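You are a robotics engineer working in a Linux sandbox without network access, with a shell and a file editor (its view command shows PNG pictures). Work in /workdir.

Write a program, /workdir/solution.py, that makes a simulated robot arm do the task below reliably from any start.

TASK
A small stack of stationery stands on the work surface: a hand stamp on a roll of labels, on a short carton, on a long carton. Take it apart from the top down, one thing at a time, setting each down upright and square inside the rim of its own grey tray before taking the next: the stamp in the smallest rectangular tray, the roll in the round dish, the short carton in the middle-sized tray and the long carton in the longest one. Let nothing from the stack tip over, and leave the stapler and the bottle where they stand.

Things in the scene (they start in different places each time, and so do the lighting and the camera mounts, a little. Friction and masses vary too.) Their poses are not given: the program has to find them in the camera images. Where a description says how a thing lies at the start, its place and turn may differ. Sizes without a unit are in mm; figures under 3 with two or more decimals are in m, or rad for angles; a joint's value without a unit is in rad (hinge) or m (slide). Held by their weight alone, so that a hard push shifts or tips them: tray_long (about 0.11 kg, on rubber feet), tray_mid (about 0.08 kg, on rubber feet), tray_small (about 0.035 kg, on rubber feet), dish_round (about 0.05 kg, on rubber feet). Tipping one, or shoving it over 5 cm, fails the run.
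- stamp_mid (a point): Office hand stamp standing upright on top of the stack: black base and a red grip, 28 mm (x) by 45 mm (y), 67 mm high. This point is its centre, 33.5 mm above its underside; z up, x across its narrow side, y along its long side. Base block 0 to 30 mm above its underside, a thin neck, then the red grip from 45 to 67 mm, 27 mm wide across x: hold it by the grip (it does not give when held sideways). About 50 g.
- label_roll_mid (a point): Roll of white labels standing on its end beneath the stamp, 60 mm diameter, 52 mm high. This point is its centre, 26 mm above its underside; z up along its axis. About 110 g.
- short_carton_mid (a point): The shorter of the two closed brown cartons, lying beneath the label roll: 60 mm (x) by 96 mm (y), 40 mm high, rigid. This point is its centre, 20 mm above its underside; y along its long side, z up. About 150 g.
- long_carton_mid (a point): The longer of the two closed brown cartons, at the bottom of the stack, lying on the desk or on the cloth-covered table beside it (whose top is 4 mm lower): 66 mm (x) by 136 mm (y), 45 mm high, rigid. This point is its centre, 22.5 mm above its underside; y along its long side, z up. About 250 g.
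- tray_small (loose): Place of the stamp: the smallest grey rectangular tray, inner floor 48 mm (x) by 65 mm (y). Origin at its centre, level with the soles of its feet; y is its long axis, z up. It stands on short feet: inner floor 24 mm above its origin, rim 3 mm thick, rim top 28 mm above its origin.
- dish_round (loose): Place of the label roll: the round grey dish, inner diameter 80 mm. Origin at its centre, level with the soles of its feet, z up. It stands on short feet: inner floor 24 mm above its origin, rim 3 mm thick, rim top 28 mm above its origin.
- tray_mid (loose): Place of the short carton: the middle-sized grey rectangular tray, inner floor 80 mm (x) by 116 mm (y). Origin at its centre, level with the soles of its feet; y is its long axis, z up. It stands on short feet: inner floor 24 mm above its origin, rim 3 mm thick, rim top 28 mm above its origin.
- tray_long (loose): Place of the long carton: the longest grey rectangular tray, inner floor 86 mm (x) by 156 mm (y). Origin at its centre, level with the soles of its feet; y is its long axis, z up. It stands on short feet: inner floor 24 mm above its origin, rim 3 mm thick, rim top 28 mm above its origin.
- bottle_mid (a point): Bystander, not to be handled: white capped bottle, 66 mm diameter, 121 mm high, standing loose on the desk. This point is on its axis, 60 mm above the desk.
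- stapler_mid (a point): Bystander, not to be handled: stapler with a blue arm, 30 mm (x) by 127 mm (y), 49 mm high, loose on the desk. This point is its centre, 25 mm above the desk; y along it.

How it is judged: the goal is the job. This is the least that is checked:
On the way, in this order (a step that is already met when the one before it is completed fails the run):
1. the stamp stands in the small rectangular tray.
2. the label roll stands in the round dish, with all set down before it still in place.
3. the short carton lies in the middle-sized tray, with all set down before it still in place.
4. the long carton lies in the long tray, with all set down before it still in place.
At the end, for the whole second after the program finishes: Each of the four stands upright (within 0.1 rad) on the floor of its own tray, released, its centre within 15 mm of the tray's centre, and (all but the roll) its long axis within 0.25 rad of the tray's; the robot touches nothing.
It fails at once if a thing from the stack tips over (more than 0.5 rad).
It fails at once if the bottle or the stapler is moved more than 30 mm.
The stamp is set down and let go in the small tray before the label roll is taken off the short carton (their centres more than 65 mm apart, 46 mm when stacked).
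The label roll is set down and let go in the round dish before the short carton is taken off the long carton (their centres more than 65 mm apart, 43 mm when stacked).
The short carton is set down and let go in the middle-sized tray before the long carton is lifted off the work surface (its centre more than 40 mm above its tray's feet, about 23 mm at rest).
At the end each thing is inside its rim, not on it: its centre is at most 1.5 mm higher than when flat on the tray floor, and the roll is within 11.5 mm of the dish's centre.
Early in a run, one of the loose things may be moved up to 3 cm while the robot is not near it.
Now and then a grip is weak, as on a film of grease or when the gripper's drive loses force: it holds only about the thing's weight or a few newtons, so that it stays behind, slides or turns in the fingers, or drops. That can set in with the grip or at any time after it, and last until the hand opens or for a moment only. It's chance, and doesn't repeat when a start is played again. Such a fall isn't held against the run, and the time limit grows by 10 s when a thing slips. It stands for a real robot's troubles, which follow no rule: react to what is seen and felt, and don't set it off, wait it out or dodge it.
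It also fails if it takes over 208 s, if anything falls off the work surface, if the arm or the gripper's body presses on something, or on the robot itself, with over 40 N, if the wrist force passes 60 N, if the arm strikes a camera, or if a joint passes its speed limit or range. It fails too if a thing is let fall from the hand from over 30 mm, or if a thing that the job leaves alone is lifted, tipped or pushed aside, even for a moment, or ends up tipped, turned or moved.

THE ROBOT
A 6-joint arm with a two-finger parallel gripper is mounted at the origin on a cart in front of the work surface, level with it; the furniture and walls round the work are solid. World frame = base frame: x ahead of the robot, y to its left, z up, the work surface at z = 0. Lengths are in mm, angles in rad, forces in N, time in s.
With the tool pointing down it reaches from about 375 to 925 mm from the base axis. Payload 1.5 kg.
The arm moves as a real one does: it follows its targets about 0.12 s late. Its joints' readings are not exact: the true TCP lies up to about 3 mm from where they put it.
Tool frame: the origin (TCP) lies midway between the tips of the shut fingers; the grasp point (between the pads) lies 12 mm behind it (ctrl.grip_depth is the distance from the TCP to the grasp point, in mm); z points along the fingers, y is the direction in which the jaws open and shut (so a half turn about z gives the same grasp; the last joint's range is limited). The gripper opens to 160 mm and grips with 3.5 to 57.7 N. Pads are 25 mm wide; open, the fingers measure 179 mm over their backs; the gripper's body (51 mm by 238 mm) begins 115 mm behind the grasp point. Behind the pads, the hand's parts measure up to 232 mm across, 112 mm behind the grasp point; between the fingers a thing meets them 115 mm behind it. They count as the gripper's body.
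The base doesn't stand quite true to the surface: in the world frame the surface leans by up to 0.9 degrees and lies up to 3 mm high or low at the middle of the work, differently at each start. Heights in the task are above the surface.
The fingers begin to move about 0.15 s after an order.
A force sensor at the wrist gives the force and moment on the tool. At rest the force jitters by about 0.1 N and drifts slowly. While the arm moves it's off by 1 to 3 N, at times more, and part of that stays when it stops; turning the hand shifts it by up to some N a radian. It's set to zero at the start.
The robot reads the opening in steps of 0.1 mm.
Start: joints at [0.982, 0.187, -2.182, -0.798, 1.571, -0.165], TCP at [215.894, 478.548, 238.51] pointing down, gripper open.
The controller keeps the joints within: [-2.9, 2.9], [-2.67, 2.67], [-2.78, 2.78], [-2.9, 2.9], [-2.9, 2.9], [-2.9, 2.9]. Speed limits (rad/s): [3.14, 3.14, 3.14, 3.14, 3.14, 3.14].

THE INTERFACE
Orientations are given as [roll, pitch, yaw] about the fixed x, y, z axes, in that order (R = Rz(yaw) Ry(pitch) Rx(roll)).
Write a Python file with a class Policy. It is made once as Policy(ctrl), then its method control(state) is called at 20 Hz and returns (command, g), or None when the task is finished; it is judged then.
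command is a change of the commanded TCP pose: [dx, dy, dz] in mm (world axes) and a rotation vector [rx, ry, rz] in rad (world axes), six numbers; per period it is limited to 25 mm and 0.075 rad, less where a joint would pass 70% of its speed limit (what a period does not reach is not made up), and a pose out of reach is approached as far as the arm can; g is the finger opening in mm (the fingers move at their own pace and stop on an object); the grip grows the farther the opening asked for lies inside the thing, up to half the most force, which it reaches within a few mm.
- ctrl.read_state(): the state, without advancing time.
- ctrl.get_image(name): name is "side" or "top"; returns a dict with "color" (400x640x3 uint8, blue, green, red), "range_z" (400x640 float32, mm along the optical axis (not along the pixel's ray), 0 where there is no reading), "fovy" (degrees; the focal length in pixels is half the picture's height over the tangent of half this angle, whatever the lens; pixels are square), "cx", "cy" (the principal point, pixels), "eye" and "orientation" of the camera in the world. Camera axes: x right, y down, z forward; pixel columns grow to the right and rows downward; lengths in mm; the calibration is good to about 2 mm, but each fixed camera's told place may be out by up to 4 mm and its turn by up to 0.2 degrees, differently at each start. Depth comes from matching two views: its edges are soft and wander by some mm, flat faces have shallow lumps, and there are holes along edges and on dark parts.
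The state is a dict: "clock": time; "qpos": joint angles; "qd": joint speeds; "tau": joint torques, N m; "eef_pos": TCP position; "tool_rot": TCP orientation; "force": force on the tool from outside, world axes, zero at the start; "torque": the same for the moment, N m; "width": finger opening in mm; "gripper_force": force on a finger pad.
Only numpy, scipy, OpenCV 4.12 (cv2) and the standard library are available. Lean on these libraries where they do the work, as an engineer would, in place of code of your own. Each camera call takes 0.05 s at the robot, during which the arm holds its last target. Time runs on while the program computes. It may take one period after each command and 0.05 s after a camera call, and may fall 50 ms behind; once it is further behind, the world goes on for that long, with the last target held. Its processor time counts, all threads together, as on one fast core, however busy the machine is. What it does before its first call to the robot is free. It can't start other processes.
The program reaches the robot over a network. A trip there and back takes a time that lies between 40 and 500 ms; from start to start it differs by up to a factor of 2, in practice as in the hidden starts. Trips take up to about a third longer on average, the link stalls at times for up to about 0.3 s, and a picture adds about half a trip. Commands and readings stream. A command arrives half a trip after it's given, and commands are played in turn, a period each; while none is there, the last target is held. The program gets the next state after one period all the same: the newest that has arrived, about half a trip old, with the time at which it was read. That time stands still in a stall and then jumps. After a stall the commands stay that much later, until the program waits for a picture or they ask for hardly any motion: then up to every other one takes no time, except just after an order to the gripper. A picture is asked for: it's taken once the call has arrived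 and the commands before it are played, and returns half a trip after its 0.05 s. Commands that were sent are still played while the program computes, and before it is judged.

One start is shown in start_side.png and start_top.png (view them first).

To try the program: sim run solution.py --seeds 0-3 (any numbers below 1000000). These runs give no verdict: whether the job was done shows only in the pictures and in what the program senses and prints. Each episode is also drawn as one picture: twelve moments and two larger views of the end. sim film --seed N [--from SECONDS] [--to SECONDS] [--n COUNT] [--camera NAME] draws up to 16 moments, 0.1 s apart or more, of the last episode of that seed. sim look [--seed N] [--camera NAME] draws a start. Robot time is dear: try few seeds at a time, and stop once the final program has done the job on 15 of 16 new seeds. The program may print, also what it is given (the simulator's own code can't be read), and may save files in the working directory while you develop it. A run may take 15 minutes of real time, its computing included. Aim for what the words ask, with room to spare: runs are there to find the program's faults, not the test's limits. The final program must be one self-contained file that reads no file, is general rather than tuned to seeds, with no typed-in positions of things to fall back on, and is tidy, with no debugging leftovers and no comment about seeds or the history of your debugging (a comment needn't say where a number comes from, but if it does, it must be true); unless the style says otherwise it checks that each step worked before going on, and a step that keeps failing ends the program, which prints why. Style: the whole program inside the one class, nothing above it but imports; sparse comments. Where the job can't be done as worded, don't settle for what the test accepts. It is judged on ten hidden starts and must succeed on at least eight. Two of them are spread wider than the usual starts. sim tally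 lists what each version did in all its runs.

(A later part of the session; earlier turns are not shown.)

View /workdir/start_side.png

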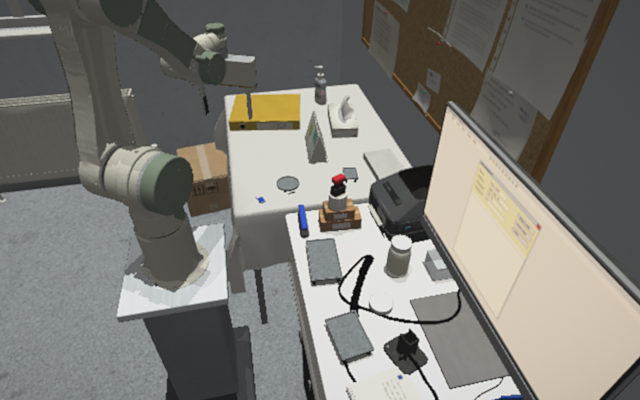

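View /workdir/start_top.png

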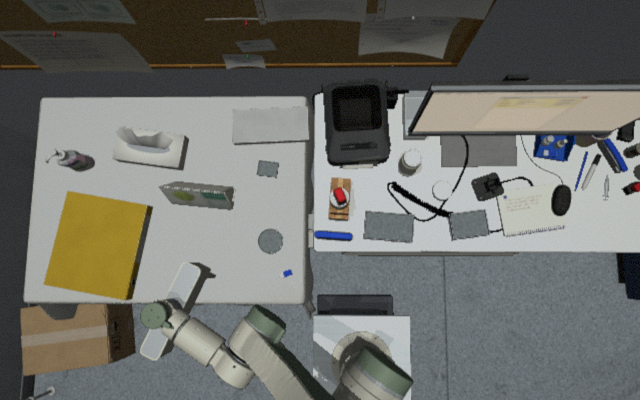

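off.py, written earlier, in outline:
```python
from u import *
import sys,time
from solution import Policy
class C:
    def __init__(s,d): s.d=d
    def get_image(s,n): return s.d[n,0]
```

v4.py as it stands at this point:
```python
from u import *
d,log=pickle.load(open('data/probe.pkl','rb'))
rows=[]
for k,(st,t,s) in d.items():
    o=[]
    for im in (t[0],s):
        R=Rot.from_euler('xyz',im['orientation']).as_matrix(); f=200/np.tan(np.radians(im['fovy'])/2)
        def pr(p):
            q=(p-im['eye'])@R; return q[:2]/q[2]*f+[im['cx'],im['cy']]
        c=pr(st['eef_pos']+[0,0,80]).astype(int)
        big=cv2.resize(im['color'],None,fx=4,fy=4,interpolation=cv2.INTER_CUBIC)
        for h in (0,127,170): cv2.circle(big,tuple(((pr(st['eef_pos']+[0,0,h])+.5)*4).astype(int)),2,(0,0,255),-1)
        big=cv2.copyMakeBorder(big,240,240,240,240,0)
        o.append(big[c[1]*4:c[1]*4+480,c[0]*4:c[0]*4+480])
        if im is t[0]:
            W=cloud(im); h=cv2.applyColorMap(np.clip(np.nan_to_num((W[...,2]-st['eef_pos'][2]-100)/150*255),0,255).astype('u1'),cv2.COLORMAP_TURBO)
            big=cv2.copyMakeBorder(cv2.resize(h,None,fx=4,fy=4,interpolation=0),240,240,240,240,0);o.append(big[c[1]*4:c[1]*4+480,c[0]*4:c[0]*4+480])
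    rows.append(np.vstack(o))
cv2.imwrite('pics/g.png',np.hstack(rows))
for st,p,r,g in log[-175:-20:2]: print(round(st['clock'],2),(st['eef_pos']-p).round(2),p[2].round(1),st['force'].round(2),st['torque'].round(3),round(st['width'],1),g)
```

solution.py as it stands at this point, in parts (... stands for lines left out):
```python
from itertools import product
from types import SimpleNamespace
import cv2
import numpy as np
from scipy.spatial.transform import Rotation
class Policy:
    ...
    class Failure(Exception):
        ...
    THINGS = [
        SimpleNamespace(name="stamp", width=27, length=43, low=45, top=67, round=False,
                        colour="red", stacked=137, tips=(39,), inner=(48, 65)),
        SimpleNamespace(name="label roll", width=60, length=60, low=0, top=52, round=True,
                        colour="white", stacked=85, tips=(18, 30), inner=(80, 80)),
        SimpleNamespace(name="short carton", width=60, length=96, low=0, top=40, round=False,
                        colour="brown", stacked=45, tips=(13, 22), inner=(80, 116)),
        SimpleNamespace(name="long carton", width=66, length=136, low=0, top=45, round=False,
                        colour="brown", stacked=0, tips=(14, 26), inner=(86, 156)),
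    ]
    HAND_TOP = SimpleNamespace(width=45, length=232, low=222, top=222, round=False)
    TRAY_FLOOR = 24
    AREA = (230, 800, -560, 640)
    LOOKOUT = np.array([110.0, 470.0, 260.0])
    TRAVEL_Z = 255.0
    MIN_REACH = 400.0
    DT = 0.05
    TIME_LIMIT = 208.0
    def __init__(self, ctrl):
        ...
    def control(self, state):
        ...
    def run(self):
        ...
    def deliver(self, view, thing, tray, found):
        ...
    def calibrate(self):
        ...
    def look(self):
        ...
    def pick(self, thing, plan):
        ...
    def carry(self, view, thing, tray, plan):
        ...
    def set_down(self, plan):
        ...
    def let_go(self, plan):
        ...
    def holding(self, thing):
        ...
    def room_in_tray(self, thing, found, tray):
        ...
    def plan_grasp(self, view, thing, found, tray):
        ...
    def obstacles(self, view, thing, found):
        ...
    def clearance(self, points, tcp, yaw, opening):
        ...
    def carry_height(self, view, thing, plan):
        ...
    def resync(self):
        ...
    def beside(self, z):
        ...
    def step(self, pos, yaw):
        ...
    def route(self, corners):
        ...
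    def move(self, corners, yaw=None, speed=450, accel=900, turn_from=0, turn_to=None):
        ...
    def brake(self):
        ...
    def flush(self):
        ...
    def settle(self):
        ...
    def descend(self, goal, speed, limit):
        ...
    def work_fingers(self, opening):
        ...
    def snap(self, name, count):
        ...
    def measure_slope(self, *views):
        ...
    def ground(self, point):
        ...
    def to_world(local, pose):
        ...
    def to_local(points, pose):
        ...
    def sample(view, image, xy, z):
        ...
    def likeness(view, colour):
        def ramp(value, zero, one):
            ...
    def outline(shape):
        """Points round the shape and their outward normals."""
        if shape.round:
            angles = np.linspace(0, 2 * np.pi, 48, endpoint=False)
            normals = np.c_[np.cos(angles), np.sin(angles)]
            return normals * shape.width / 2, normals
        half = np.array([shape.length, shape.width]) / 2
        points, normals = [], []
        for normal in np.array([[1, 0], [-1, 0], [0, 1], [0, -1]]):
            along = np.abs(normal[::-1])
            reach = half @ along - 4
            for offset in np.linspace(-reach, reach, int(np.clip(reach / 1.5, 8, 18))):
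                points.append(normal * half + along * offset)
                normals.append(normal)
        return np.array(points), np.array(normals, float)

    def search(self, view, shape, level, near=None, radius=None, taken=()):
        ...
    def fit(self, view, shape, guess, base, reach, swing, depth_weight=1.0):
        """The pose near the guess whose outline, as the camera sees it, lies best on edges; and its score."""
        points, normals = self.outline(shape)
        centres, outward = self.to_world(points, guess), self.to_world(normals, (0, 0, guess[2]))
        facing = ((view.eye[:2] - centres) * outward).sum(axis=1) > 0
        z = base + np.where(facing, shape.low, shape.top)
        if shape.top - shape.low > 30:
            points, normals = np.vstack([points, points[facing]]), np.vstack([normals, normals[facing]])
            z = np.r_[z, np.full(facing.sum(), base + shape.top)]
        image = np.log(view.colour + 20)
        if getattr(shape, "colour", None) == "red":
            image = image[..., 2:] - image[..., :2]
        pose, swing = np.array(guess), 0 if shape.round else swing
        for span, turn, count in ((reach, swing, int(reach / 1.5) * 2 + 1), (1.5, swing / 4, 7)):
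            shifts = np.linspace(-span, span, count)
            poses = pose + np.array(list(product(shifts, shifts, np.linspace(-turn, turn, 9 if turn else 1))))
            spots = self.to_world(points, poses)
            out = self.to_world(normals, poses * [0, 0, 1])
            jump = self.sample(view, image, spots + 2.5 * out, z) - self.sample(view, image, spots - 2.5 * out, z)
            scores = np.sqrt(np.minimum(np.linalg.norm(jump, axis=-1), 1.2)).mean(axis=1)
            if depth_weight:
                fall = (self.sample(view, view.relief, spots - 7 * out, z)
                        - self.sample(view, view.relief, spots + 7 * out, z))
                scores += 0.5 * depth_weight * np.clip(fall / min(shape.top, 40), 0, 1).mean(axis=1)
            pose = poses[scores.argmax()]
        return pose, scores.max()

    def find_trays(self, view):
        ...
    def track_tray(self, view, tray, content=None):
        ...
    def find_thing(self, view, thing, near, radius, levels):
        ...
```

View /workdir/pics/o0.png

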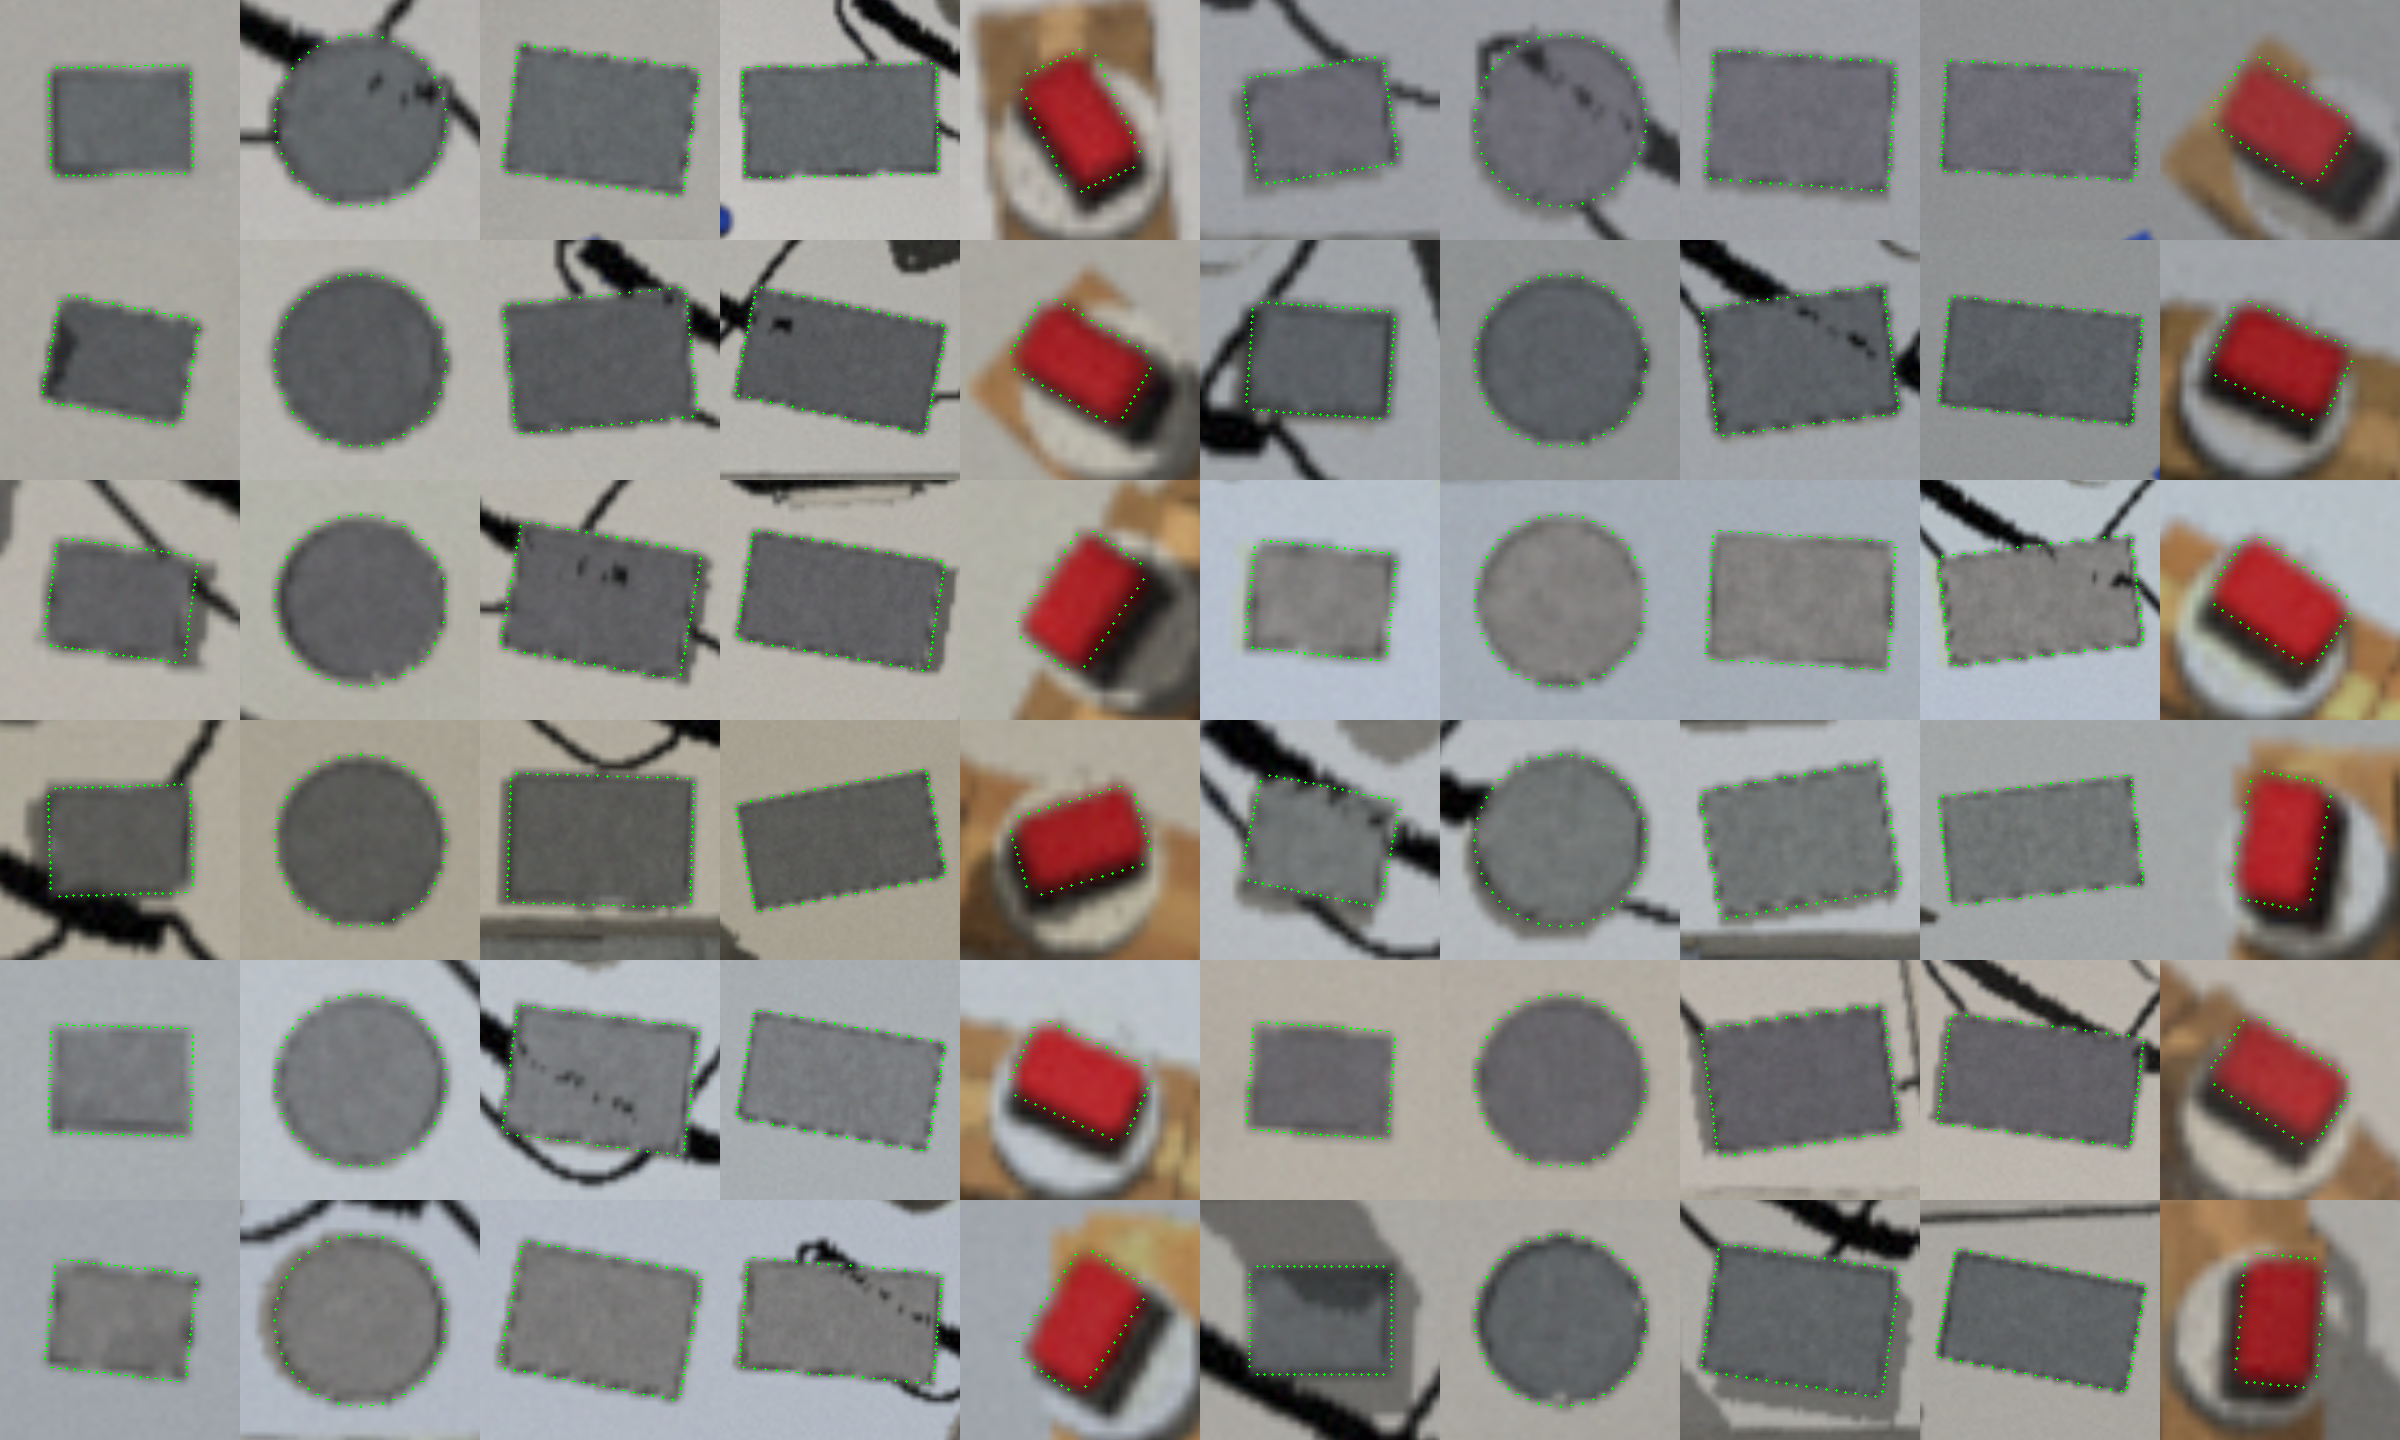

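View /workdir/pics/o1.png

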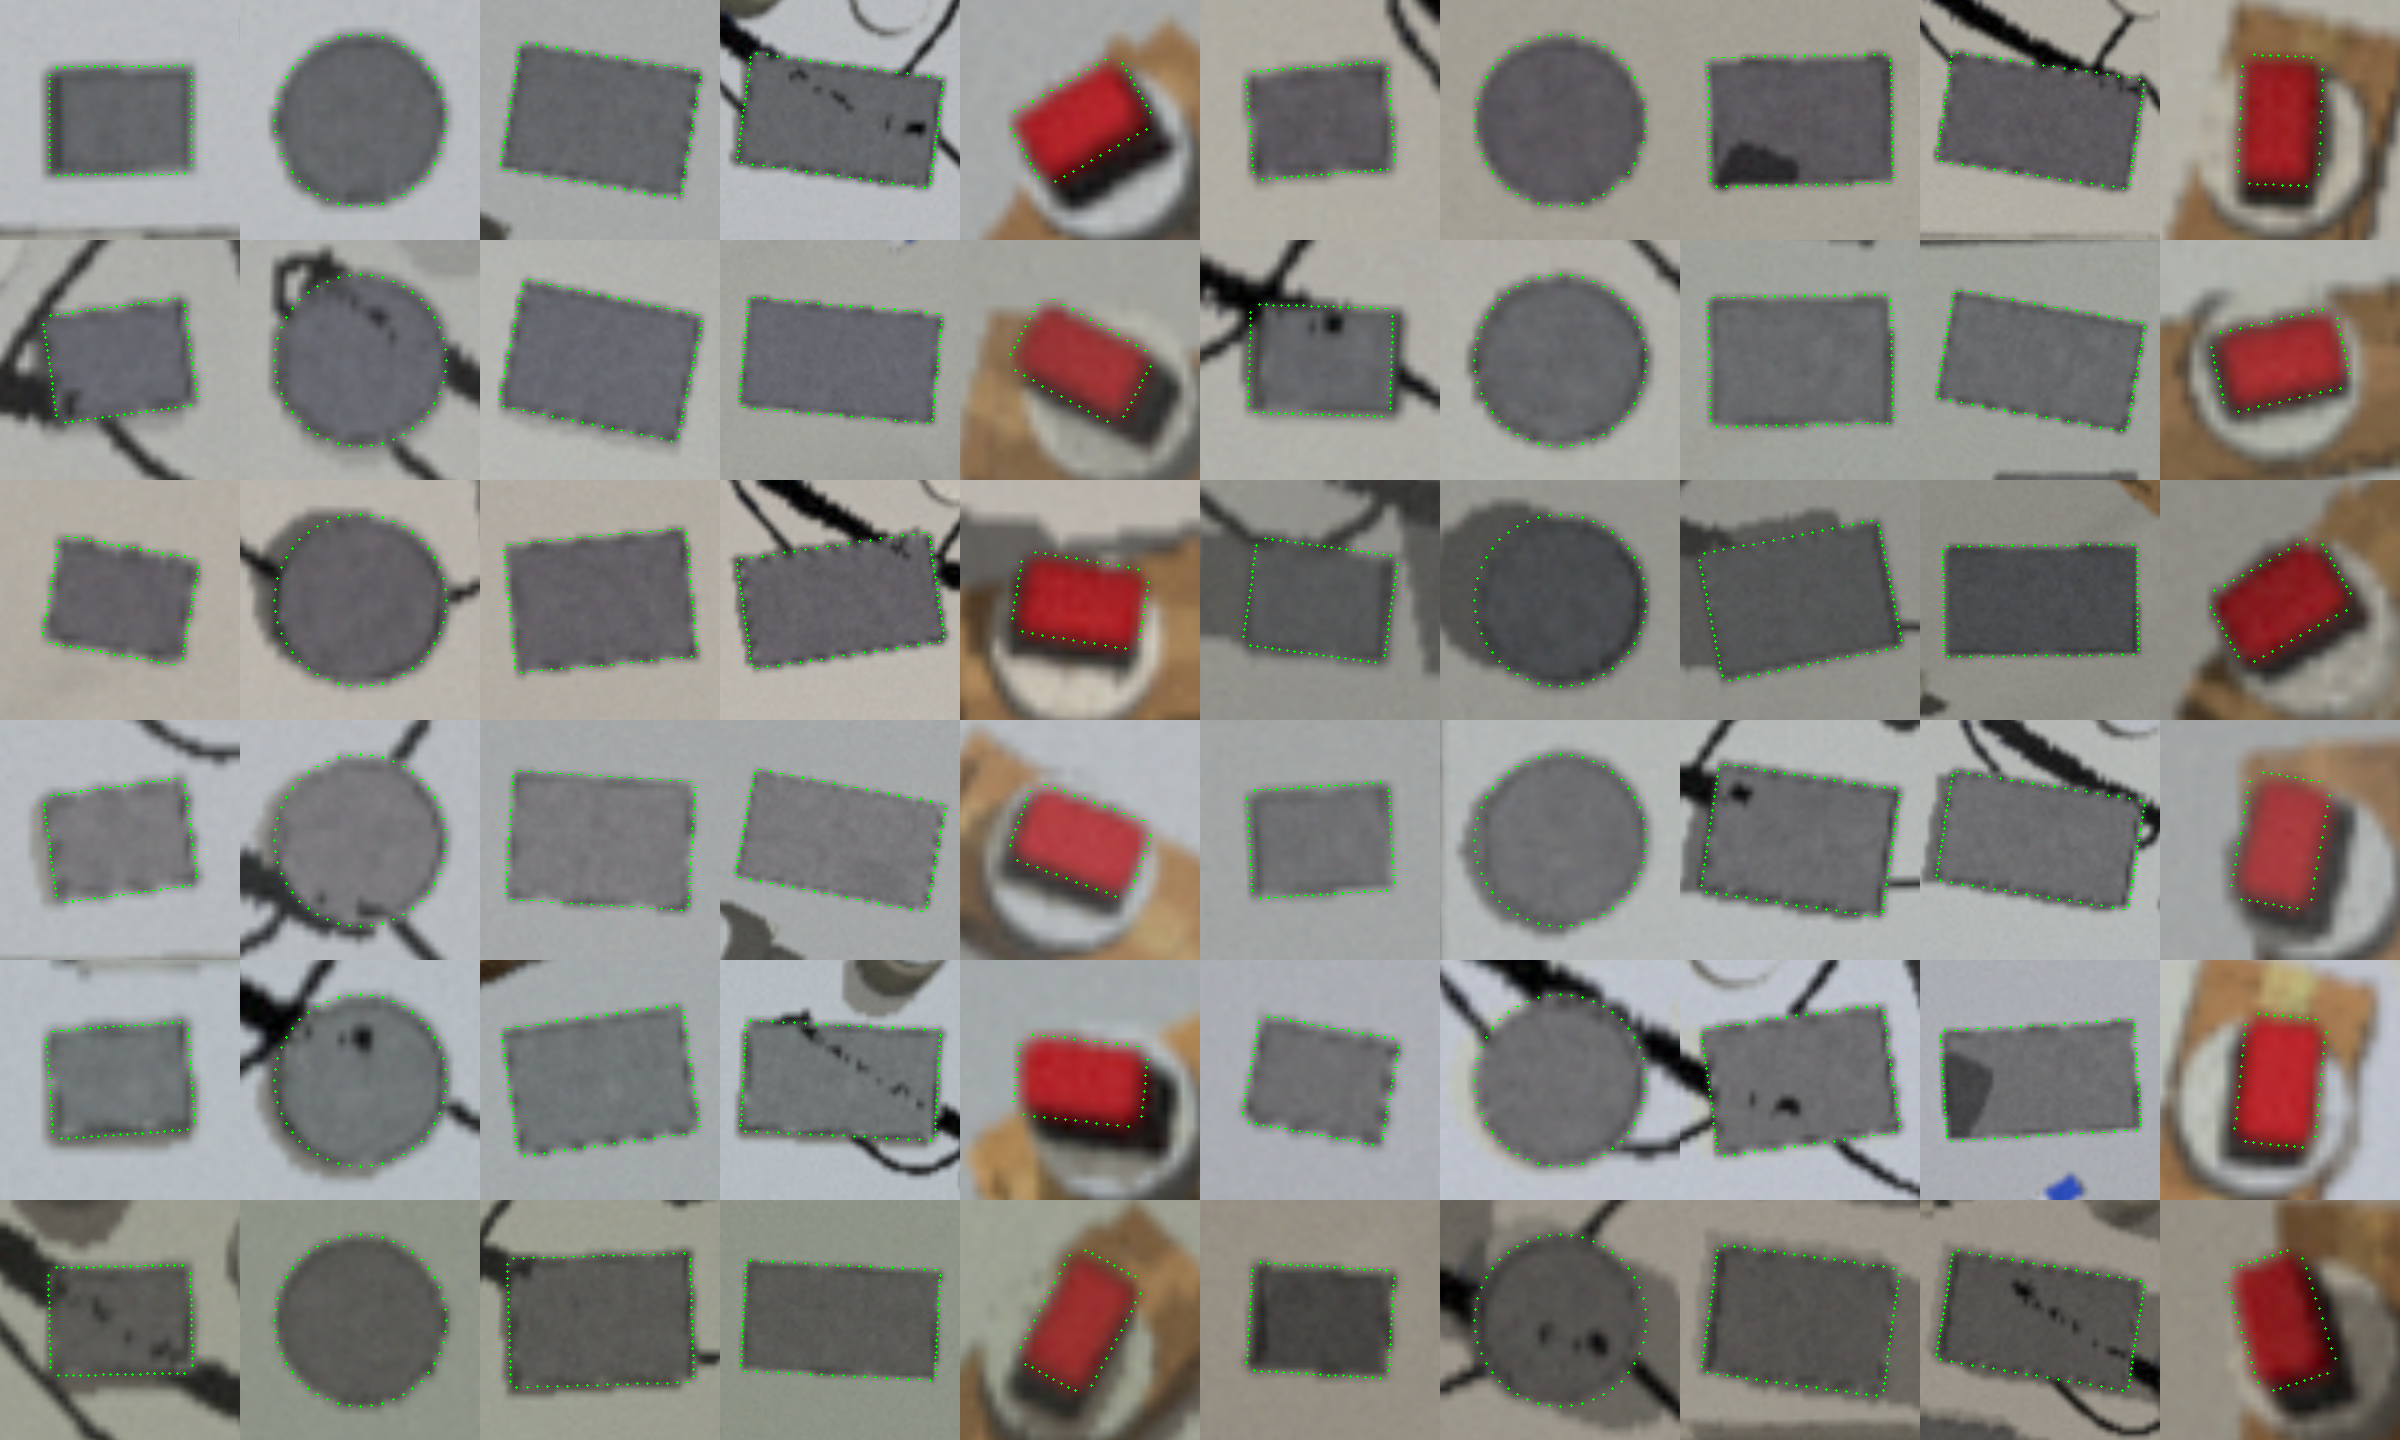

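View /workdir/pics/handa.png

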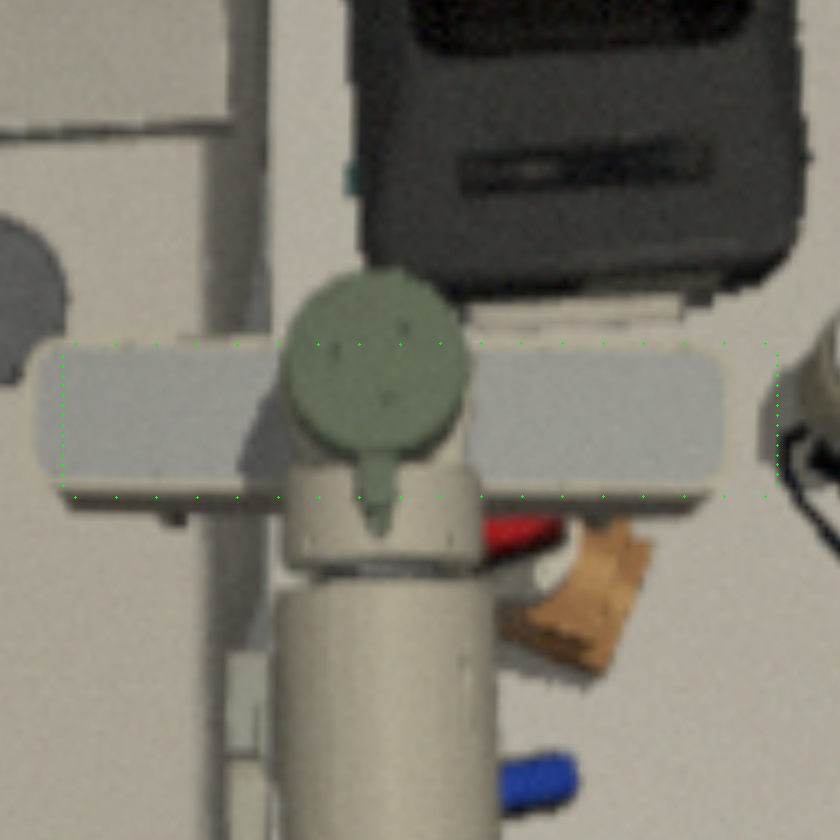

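```bash
cd /workdir; python3 - <<'E'
t=open('solution.py').read()
t=t.replace('HAND_TOP = SimpleNamespace(width=45, length=232, low=222, top=222, round=False)','HAND_TOP = SimpleNamespace(width=43, length=230, low=222, top=222, round=False, colour="panel")')
t=t.replace('''        if getattr(shape, "colour", None) == "red":
            image = image[..., 2:] - image[..., :2]
''','''        if shape.colour == "red":
            image = image[..., 2:] - image[..., :2]
''')
t=t.replace('''            jump = self.sample(view, image, spots + 2.5 * out, z) - self.sample(view, image, spots - 2.5 * out, z)
            scores = np.sqrt(np.minimum(np.linalg.norm(jump, axis=-1), 1.2)).mean(axis=1)
''','''            jump = self.sample(view, image, spots + 2.2 * out, z) - self.sample(view, image, spots - 2.2 * out, z)
            if shape.colour == "panel":
                # The grey panel on the gripper is bluer than its cream border, whatever lies behind.
                scores = np.tanh((jump[..., 2] - jump[..., 0]) / 0.12).mean(axis=1)
            else:
                scores = np.sqrt(np.minimum(np.linalg.norm(jump, axis=-1), 1.2)).mean(axis=1)
''')
t=t.replace("np.clip(reach / 1.5, 8, 18)","np.clip(reach / 1.5, 12, 18)")
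open('solution.py','w').write(t)
E
cat > offh.py <<'E'
from off import *
d,log=pickle.load(open('data/probe.pkl','rb'))
o=[]
for k,(st,t,s) in d.items():
    P=Policy(C({('top',0):t[0]})); v=P.snap('top',1)
    for w,l,h in((41,228,222),(43,230,222),(45,232,222),(43,230,216),(43,230,228),(43,230,222)):
        e=st['eef_pos']+Rot.from_euler('xyz',st['tool_rot']).apply([0,0,-h]); g=np.r_[e[:2],st['tool_rot'][2]+np.pi/2]
        P.HAND_TOP.width,P.HAND_TOP.length,P.HAND_TOP.top,P.HAND_TOP.low=w,l,h,h
        p,sc=P.fit(v,P.HAND_TOP,g,st['eef_pos'][2],12,0,0); print(k,w,h,p-g,sc)
    o.append(draw(P,v,P.HAND_TOP,p,st['eef_pos'][2],260,2.5))
cv2.imwrite('pics/hand.png',np.vstack([np.hstack(o[:2]),np.hstack(o[2:])]))
E
python3 offh.py
```

View /workdir/pics/hand.png

```text
a 41 222 [-2.  3.  0.] 0.487296
a 43 222 [-2.5  3.   0. ] 0.48409945
a 45 222 [-2.5  3.   0. ] 0.3583242
a 43 216 [-1.5  3.   0. ] 0.49222285
a 43 228 [-3.5  2.5  0. ] 0.4408332
a 43 222 [-2.5  3.   0. ] 0.48409945
b 41 222 [-2.5  3.   0. ] 0.23988026
b 43 222 [-2.5  3.   0. ] 0.2541755
b 45 222 [-3.5  3.   0. ] 0.2127833
b 43 216 [-1.5  3.   0. ] 0.25592524
b 43 228 [-4.  3.  0.] 0.24708162
b 43 222 [-2.5  3.   0. ] 0.2541755
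c 41 222 [-3.  4.  0.] 0.46787113
c 43 222 [-3.   4.5  0. ] 0.43752432
c 45 222 [-3.   4.5  0. ] 0.27948025
c 43 216 [-2.  3.  0.] 0.47119862
c 43 228 [-4.   5.5  0. ] 0.36957553
c 43 222 [-3.   4.5  0. ] 0.43752432
d 41 222 [-1.5  3.5  0. ] 0.4886619
d 43 222 [-1.5  3.   0. ] 0.45267525
d 45 222 [-1.   3.5  0. ] 0.31585357
d 43 216 [-1.  4.  0.] 0.4784874
d 43 228 [-1.5  2.   0. ] 0.40385443
d 43 222 [-1.5  3.   0. ] 0.45267525
```

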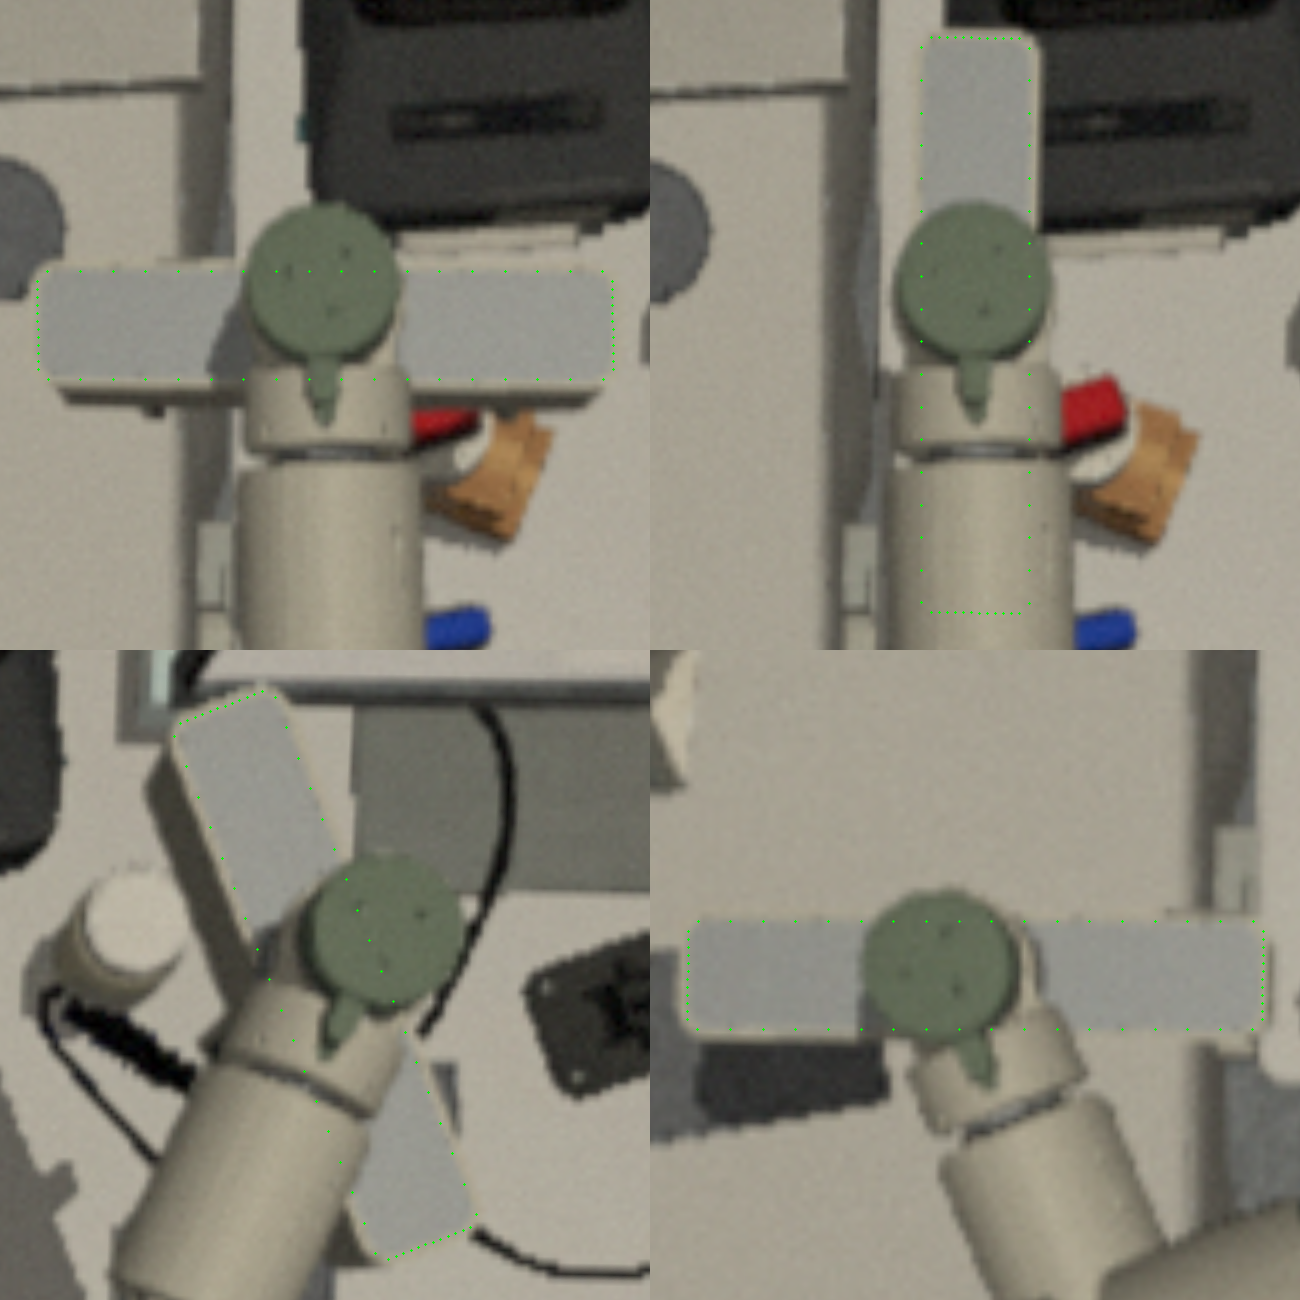

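```bash
cd /workdir; sed -i 's/width=43, length=230, low=222, top=222/width=42, length=229, low=218, top=218/' solution.py
cat > wrap.txt <<'E'


import pickle, time
Base = Policy
class Policy(Base):
    def __init__(s, ctrl):
        super().__init__(ctrl); s.D=dict(log=[],fits=[],views=[],sides=[])
    def T(s): return '%6.1f'%s.state['clock']
    def control(s, st):
        try: r=super().control(st)
        except Exception:
            import traceback; print(traceback.format_exc()); r=None
        s.D['log'].append((st,None if s.pos is None else s.pos.copy(),s.yaw,s.opening))
        if r is None:
            f='/workdir/data/r_%d.pkl'%time.time_ns(); s.D['slope']=s.slope; pickle.dump(s.D,open(f,'wb')); print(f)
        return r
    def snap(s,n,c):
        v=super().snap(n,c); v.id=len(s.D['views']); s.D['views'].append(dict(name=n,t=s.state['clock'],**{k:(x.astype('f4') if k=='xyz' else x) for k,x in vars(v).items()})); return v
    def fit(s,view,shape,guess,base,*a,**k):
        p,sc=super().fit(view,shape,guess,base,*a,**k); s.D['fits'].append((view.id,dict(vars(shape)),p,base,sc,guess)); return p,sc
    def calibrate(s):
        yield from super().calibrate(); print(s.T(),'cal',s.camera_error,round(s.D['fits'][-1][4],2))
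    def find_thing(s,v,t,*a):
        f=super().find_thing(v,t,*a); print(s.T(),'  find',t.name,f and (f.pose.round(2).tolist(),f.level,round(float(f.rough),2),round(float(f.score),2))); return f
    def track_tray(s,v,t,*a):
        p=t.pose.copy(); r=super().track_tray(v,t,*a)
        if np.abs(t.pose-p).max()>2.4: print(s.T(),'  TRAY',t.name,(t.pose-p).round(2))
        return r
    def plan_grasp(s,*a):
        p=super().plan_grasp(*a); print(s.T(),'  plan room %.0f span %d tip %d yaws %.2f %.2f'%(p.room,p.span,p.tip,p.pick_yaw,p.place_yaw),p.place.round(0)); return p
    def set_down(s,plan):
        w=s.state['width'],s.state['gripper_force']; n=len(s.D['log'])
        r=yield from super().set_down(plan)
        F=[l[0]['force'][2] for l in s.D['log'][n:]]
        print(s.T(),'  down dz %.1f w %.1f gf %.1f peak %.1f end %.1f'%(s.pos[2]-plan.place[2],*w,max(F)-F[0],F[-1]-F[0]),(s.pos-plan.place)[:2].round(1)); return r
    def room_in_tray(s,t,f,tr):
        d=s.to_local(f.pose[:2],tr.pose); print(s.T(),'  offset',d.round(1),'turn %.2f'%(((f.pose[2]-tr.pose[2]+np.pi/2)%np.pi-np.pi/2)*(not t.round))); return super().room_in_tray(t,f,tr)
E
cat > go.sh <<'E'
cd /workdir; cat solution.py wrap.txt > dev.py; sim run dev.py --seeds $1 > o.txt; cat o.txt
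python3 - <<'X'
import re,os
for b in re.split(r'(?m)^(?=seed \d+:)',open('o.txt').read()):
    m=re.search(r'/workdir/data/r_\d+.pkl',b)
    if m: os.rename(m.group(0),'data/r%s.pkl'%re.match(r'seed (\d+)',b).group(1))
X
E
time bash go.sh 0-1
```

```text
seed 0: ran (137.12 s, 1.02 s of it while the program computed)
  peaks (forces smoothed over 0.04 s; joint_speed as a share of its limit): {'wrist_N': 10.73, 'joint_speed': 0.6}
  printed:
       2.8 cal [3.5 0.  0. ] 0.47
       6.2   find stamp ([544.2, 308.8, 1.05], 137, 0.48, 1.01)
       6.2   plan room 94 span 27 tip 39 yaws 1.05 1.38 [304. 304.  63.]
      26.3   down dz 1.1 w 26.4 gf 28.9 peak 9.5 end 9.3 [0.3 0.1]
      30.7   find stamp ([305.16, 308.32, 1.4], 0, 0.74, 1.16)
      30.7   offset [ 5.  -0.2] turn 0.02
    stamp: not clear inside its tray, taking it again
      30.7   plan room 66 span 27 tip 39 yaws 1.40 1.38 [304. 304.  63.]
    no contact felt with the tray
      52.5   down dz -12.0 w 27.8 gf 28.8 peak 0.3 end -0.4 [0. 0.]
      56.6   find stamp ([306.0, 304.7, 1.37], 0, 0.73, 1.15)
      56.6   offset [ 1.6 -1.7] turn -0.01
    stamp: not clear inside its tray, taking it again
      56.6   plan room 68 span 27 tip 39 yaws 1.37 1.38 [304. 304.  63.]
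    no contact felt with the tray
      78.4   down dz -12.0 w 27.9 gf 28.8 peak 0.6 end 0.0 [0. 0.]
      82.6   find stamp ([307.9, 306.6, 1.38], 0, 0.71, 1.16)
      82.6   offset [ 3.8 -3.2] turn 0.00
    stamp: not clear inside its tray, taking it again
      82.6   plan room 65 span 27 tip 39 yaws 1.38 1.38 [304. 304.  63.]
    no contact felt with the tray
     104.2   down dz -12.0 w 27.9 gf 28.8 peak 0.5 end -0.0 [0. 0.]
     108.3   find stamp ([305.5, 303.6, 1.36], 0, 0.72, 1.15)
     108.3   offset [ 0.4 -1.5] turn -0.02
    stamp: not clear inside its tray, taking it again
     108.3   plan room 72 span 27 tip 39 yaws 1.36 1.38 [304. 304.  63.]
    no contact felt with the tray
     130.0   down dz -12.0 w 27.9 gf 28.8 peak 0.6 end -0.1 [0. 0.]
     134.1   find stamp ([307.6, 307.1, 1.38], 0, 0.73, 1.17)
     134.1   offset [ 4.2 -2.9] turn 0.00
    stamp: not clear inside its tray, taking it again
    Stopped: the stamp could not be put in its tray
    /workdir/data/r_1799221578454145934.pkl
seed 1: ran (154.85 s, 1.01 s of it while the program computed)
  peaks (forces smoothed over 0.04 s; joint_speed as a share of its limit): {'wrist_N': 6.85, 'joint_speed': 0.43}
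  printed:
       2.9 cal [-1.5  4.   0. ] 0.53
       6.4   find stamp ([523.4, 47.0, 1.65], 137, 0.42, 1.01)
       6.4   plan room 83 span 27 tip 39 yaws -1.50 -1.55 [ 518. -292.   62.]
      28.6   down dz -0.9 w 27.6 gf 28.1 peak 7.3 end 7.3 [ 0.5 -0.5]
      34.9   find stamp ([519.09, -295.58, 1.71], 0, 0.62, 1.03)
      34.9   offset [-4.1 -1. ] turn 0.12
    stamp: not clear inside its tray, taking it again
      34.9   plan room 51 span 27 tip 39 yaws 1.71 1.59 [ 518. -292.   62.]
    no contact felt with the tray
      58.4   down dz -12.0 w 27.9 gf 28.8 peak 0.6 end 0.1 [ 0. -0.]
      64.1   find stamp ([520.0, -292.2, 1.62], 0, 0.65, 1.07)
      64.1   offset [-0.7 -2. ] turn 0.03
    stamp: not clear inside its tray, taking it again
      64.1   plan room 50 span 27 tip 39 yaws 1.62 1.59 [ 518. -292.   62.]
    no contact felt with the tray
      87.6   down dz -12.0 w 27.9 gf 28.6 peak 0.6 end 0.6 [ 0. -0.]
      93.3   find stamp ([517.6, -292.2, 1.63], 0, 0.65, 1.06)
      93.3   offset [-0.7  0.4] turn 0.04
    stamp: not clear inside its tray, taking it again
      93.3   plan room 50 span 27 tip 39 yaws 1.63 1.59 [ 518. -292.   62.]
    no contact felt with the tray
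     116.7   down dz -12.0 w 27.9 gf 28.8 peak 0.7 end 0.1 [ 0. -0.]
     122.4   find stamp ([519.5, -292.2, 1.61], 0, 0.62, 1.07)
     122.4   offset [-0.7 -1.5] turn 0.02
    stamp: not clear inside its tray, taking it again
     122.4   plan room 54 span 27 tip 39 yaws 1.61 1.59 [ 518. -292.   62.]
    no contact felt with the tray
     146.1   down dz -12.0 w 27.9 gf 28.7 peak 0.4 end -0.0 [ 0. -0.]
     151.7   find stamp ([519.5, -292.7, 1.65], 0, 0.64, 1.07)
     151.7   offset [-1.2 -1.5] turn 0.05
    stamp: not clear inside its tray, taking it again
    Stopped: the stamp could not be put in its tray
    /workdir/data/r_1799221593354005847.pkl
seed 0 drawn, picture: /workdir/pics/film_28_0.png
seed 1 drawn, picture: /workdir/pics/film_28_1.png
2 run

real	2m37.749s
user	0m0.065s
sys	0m0.011s
```

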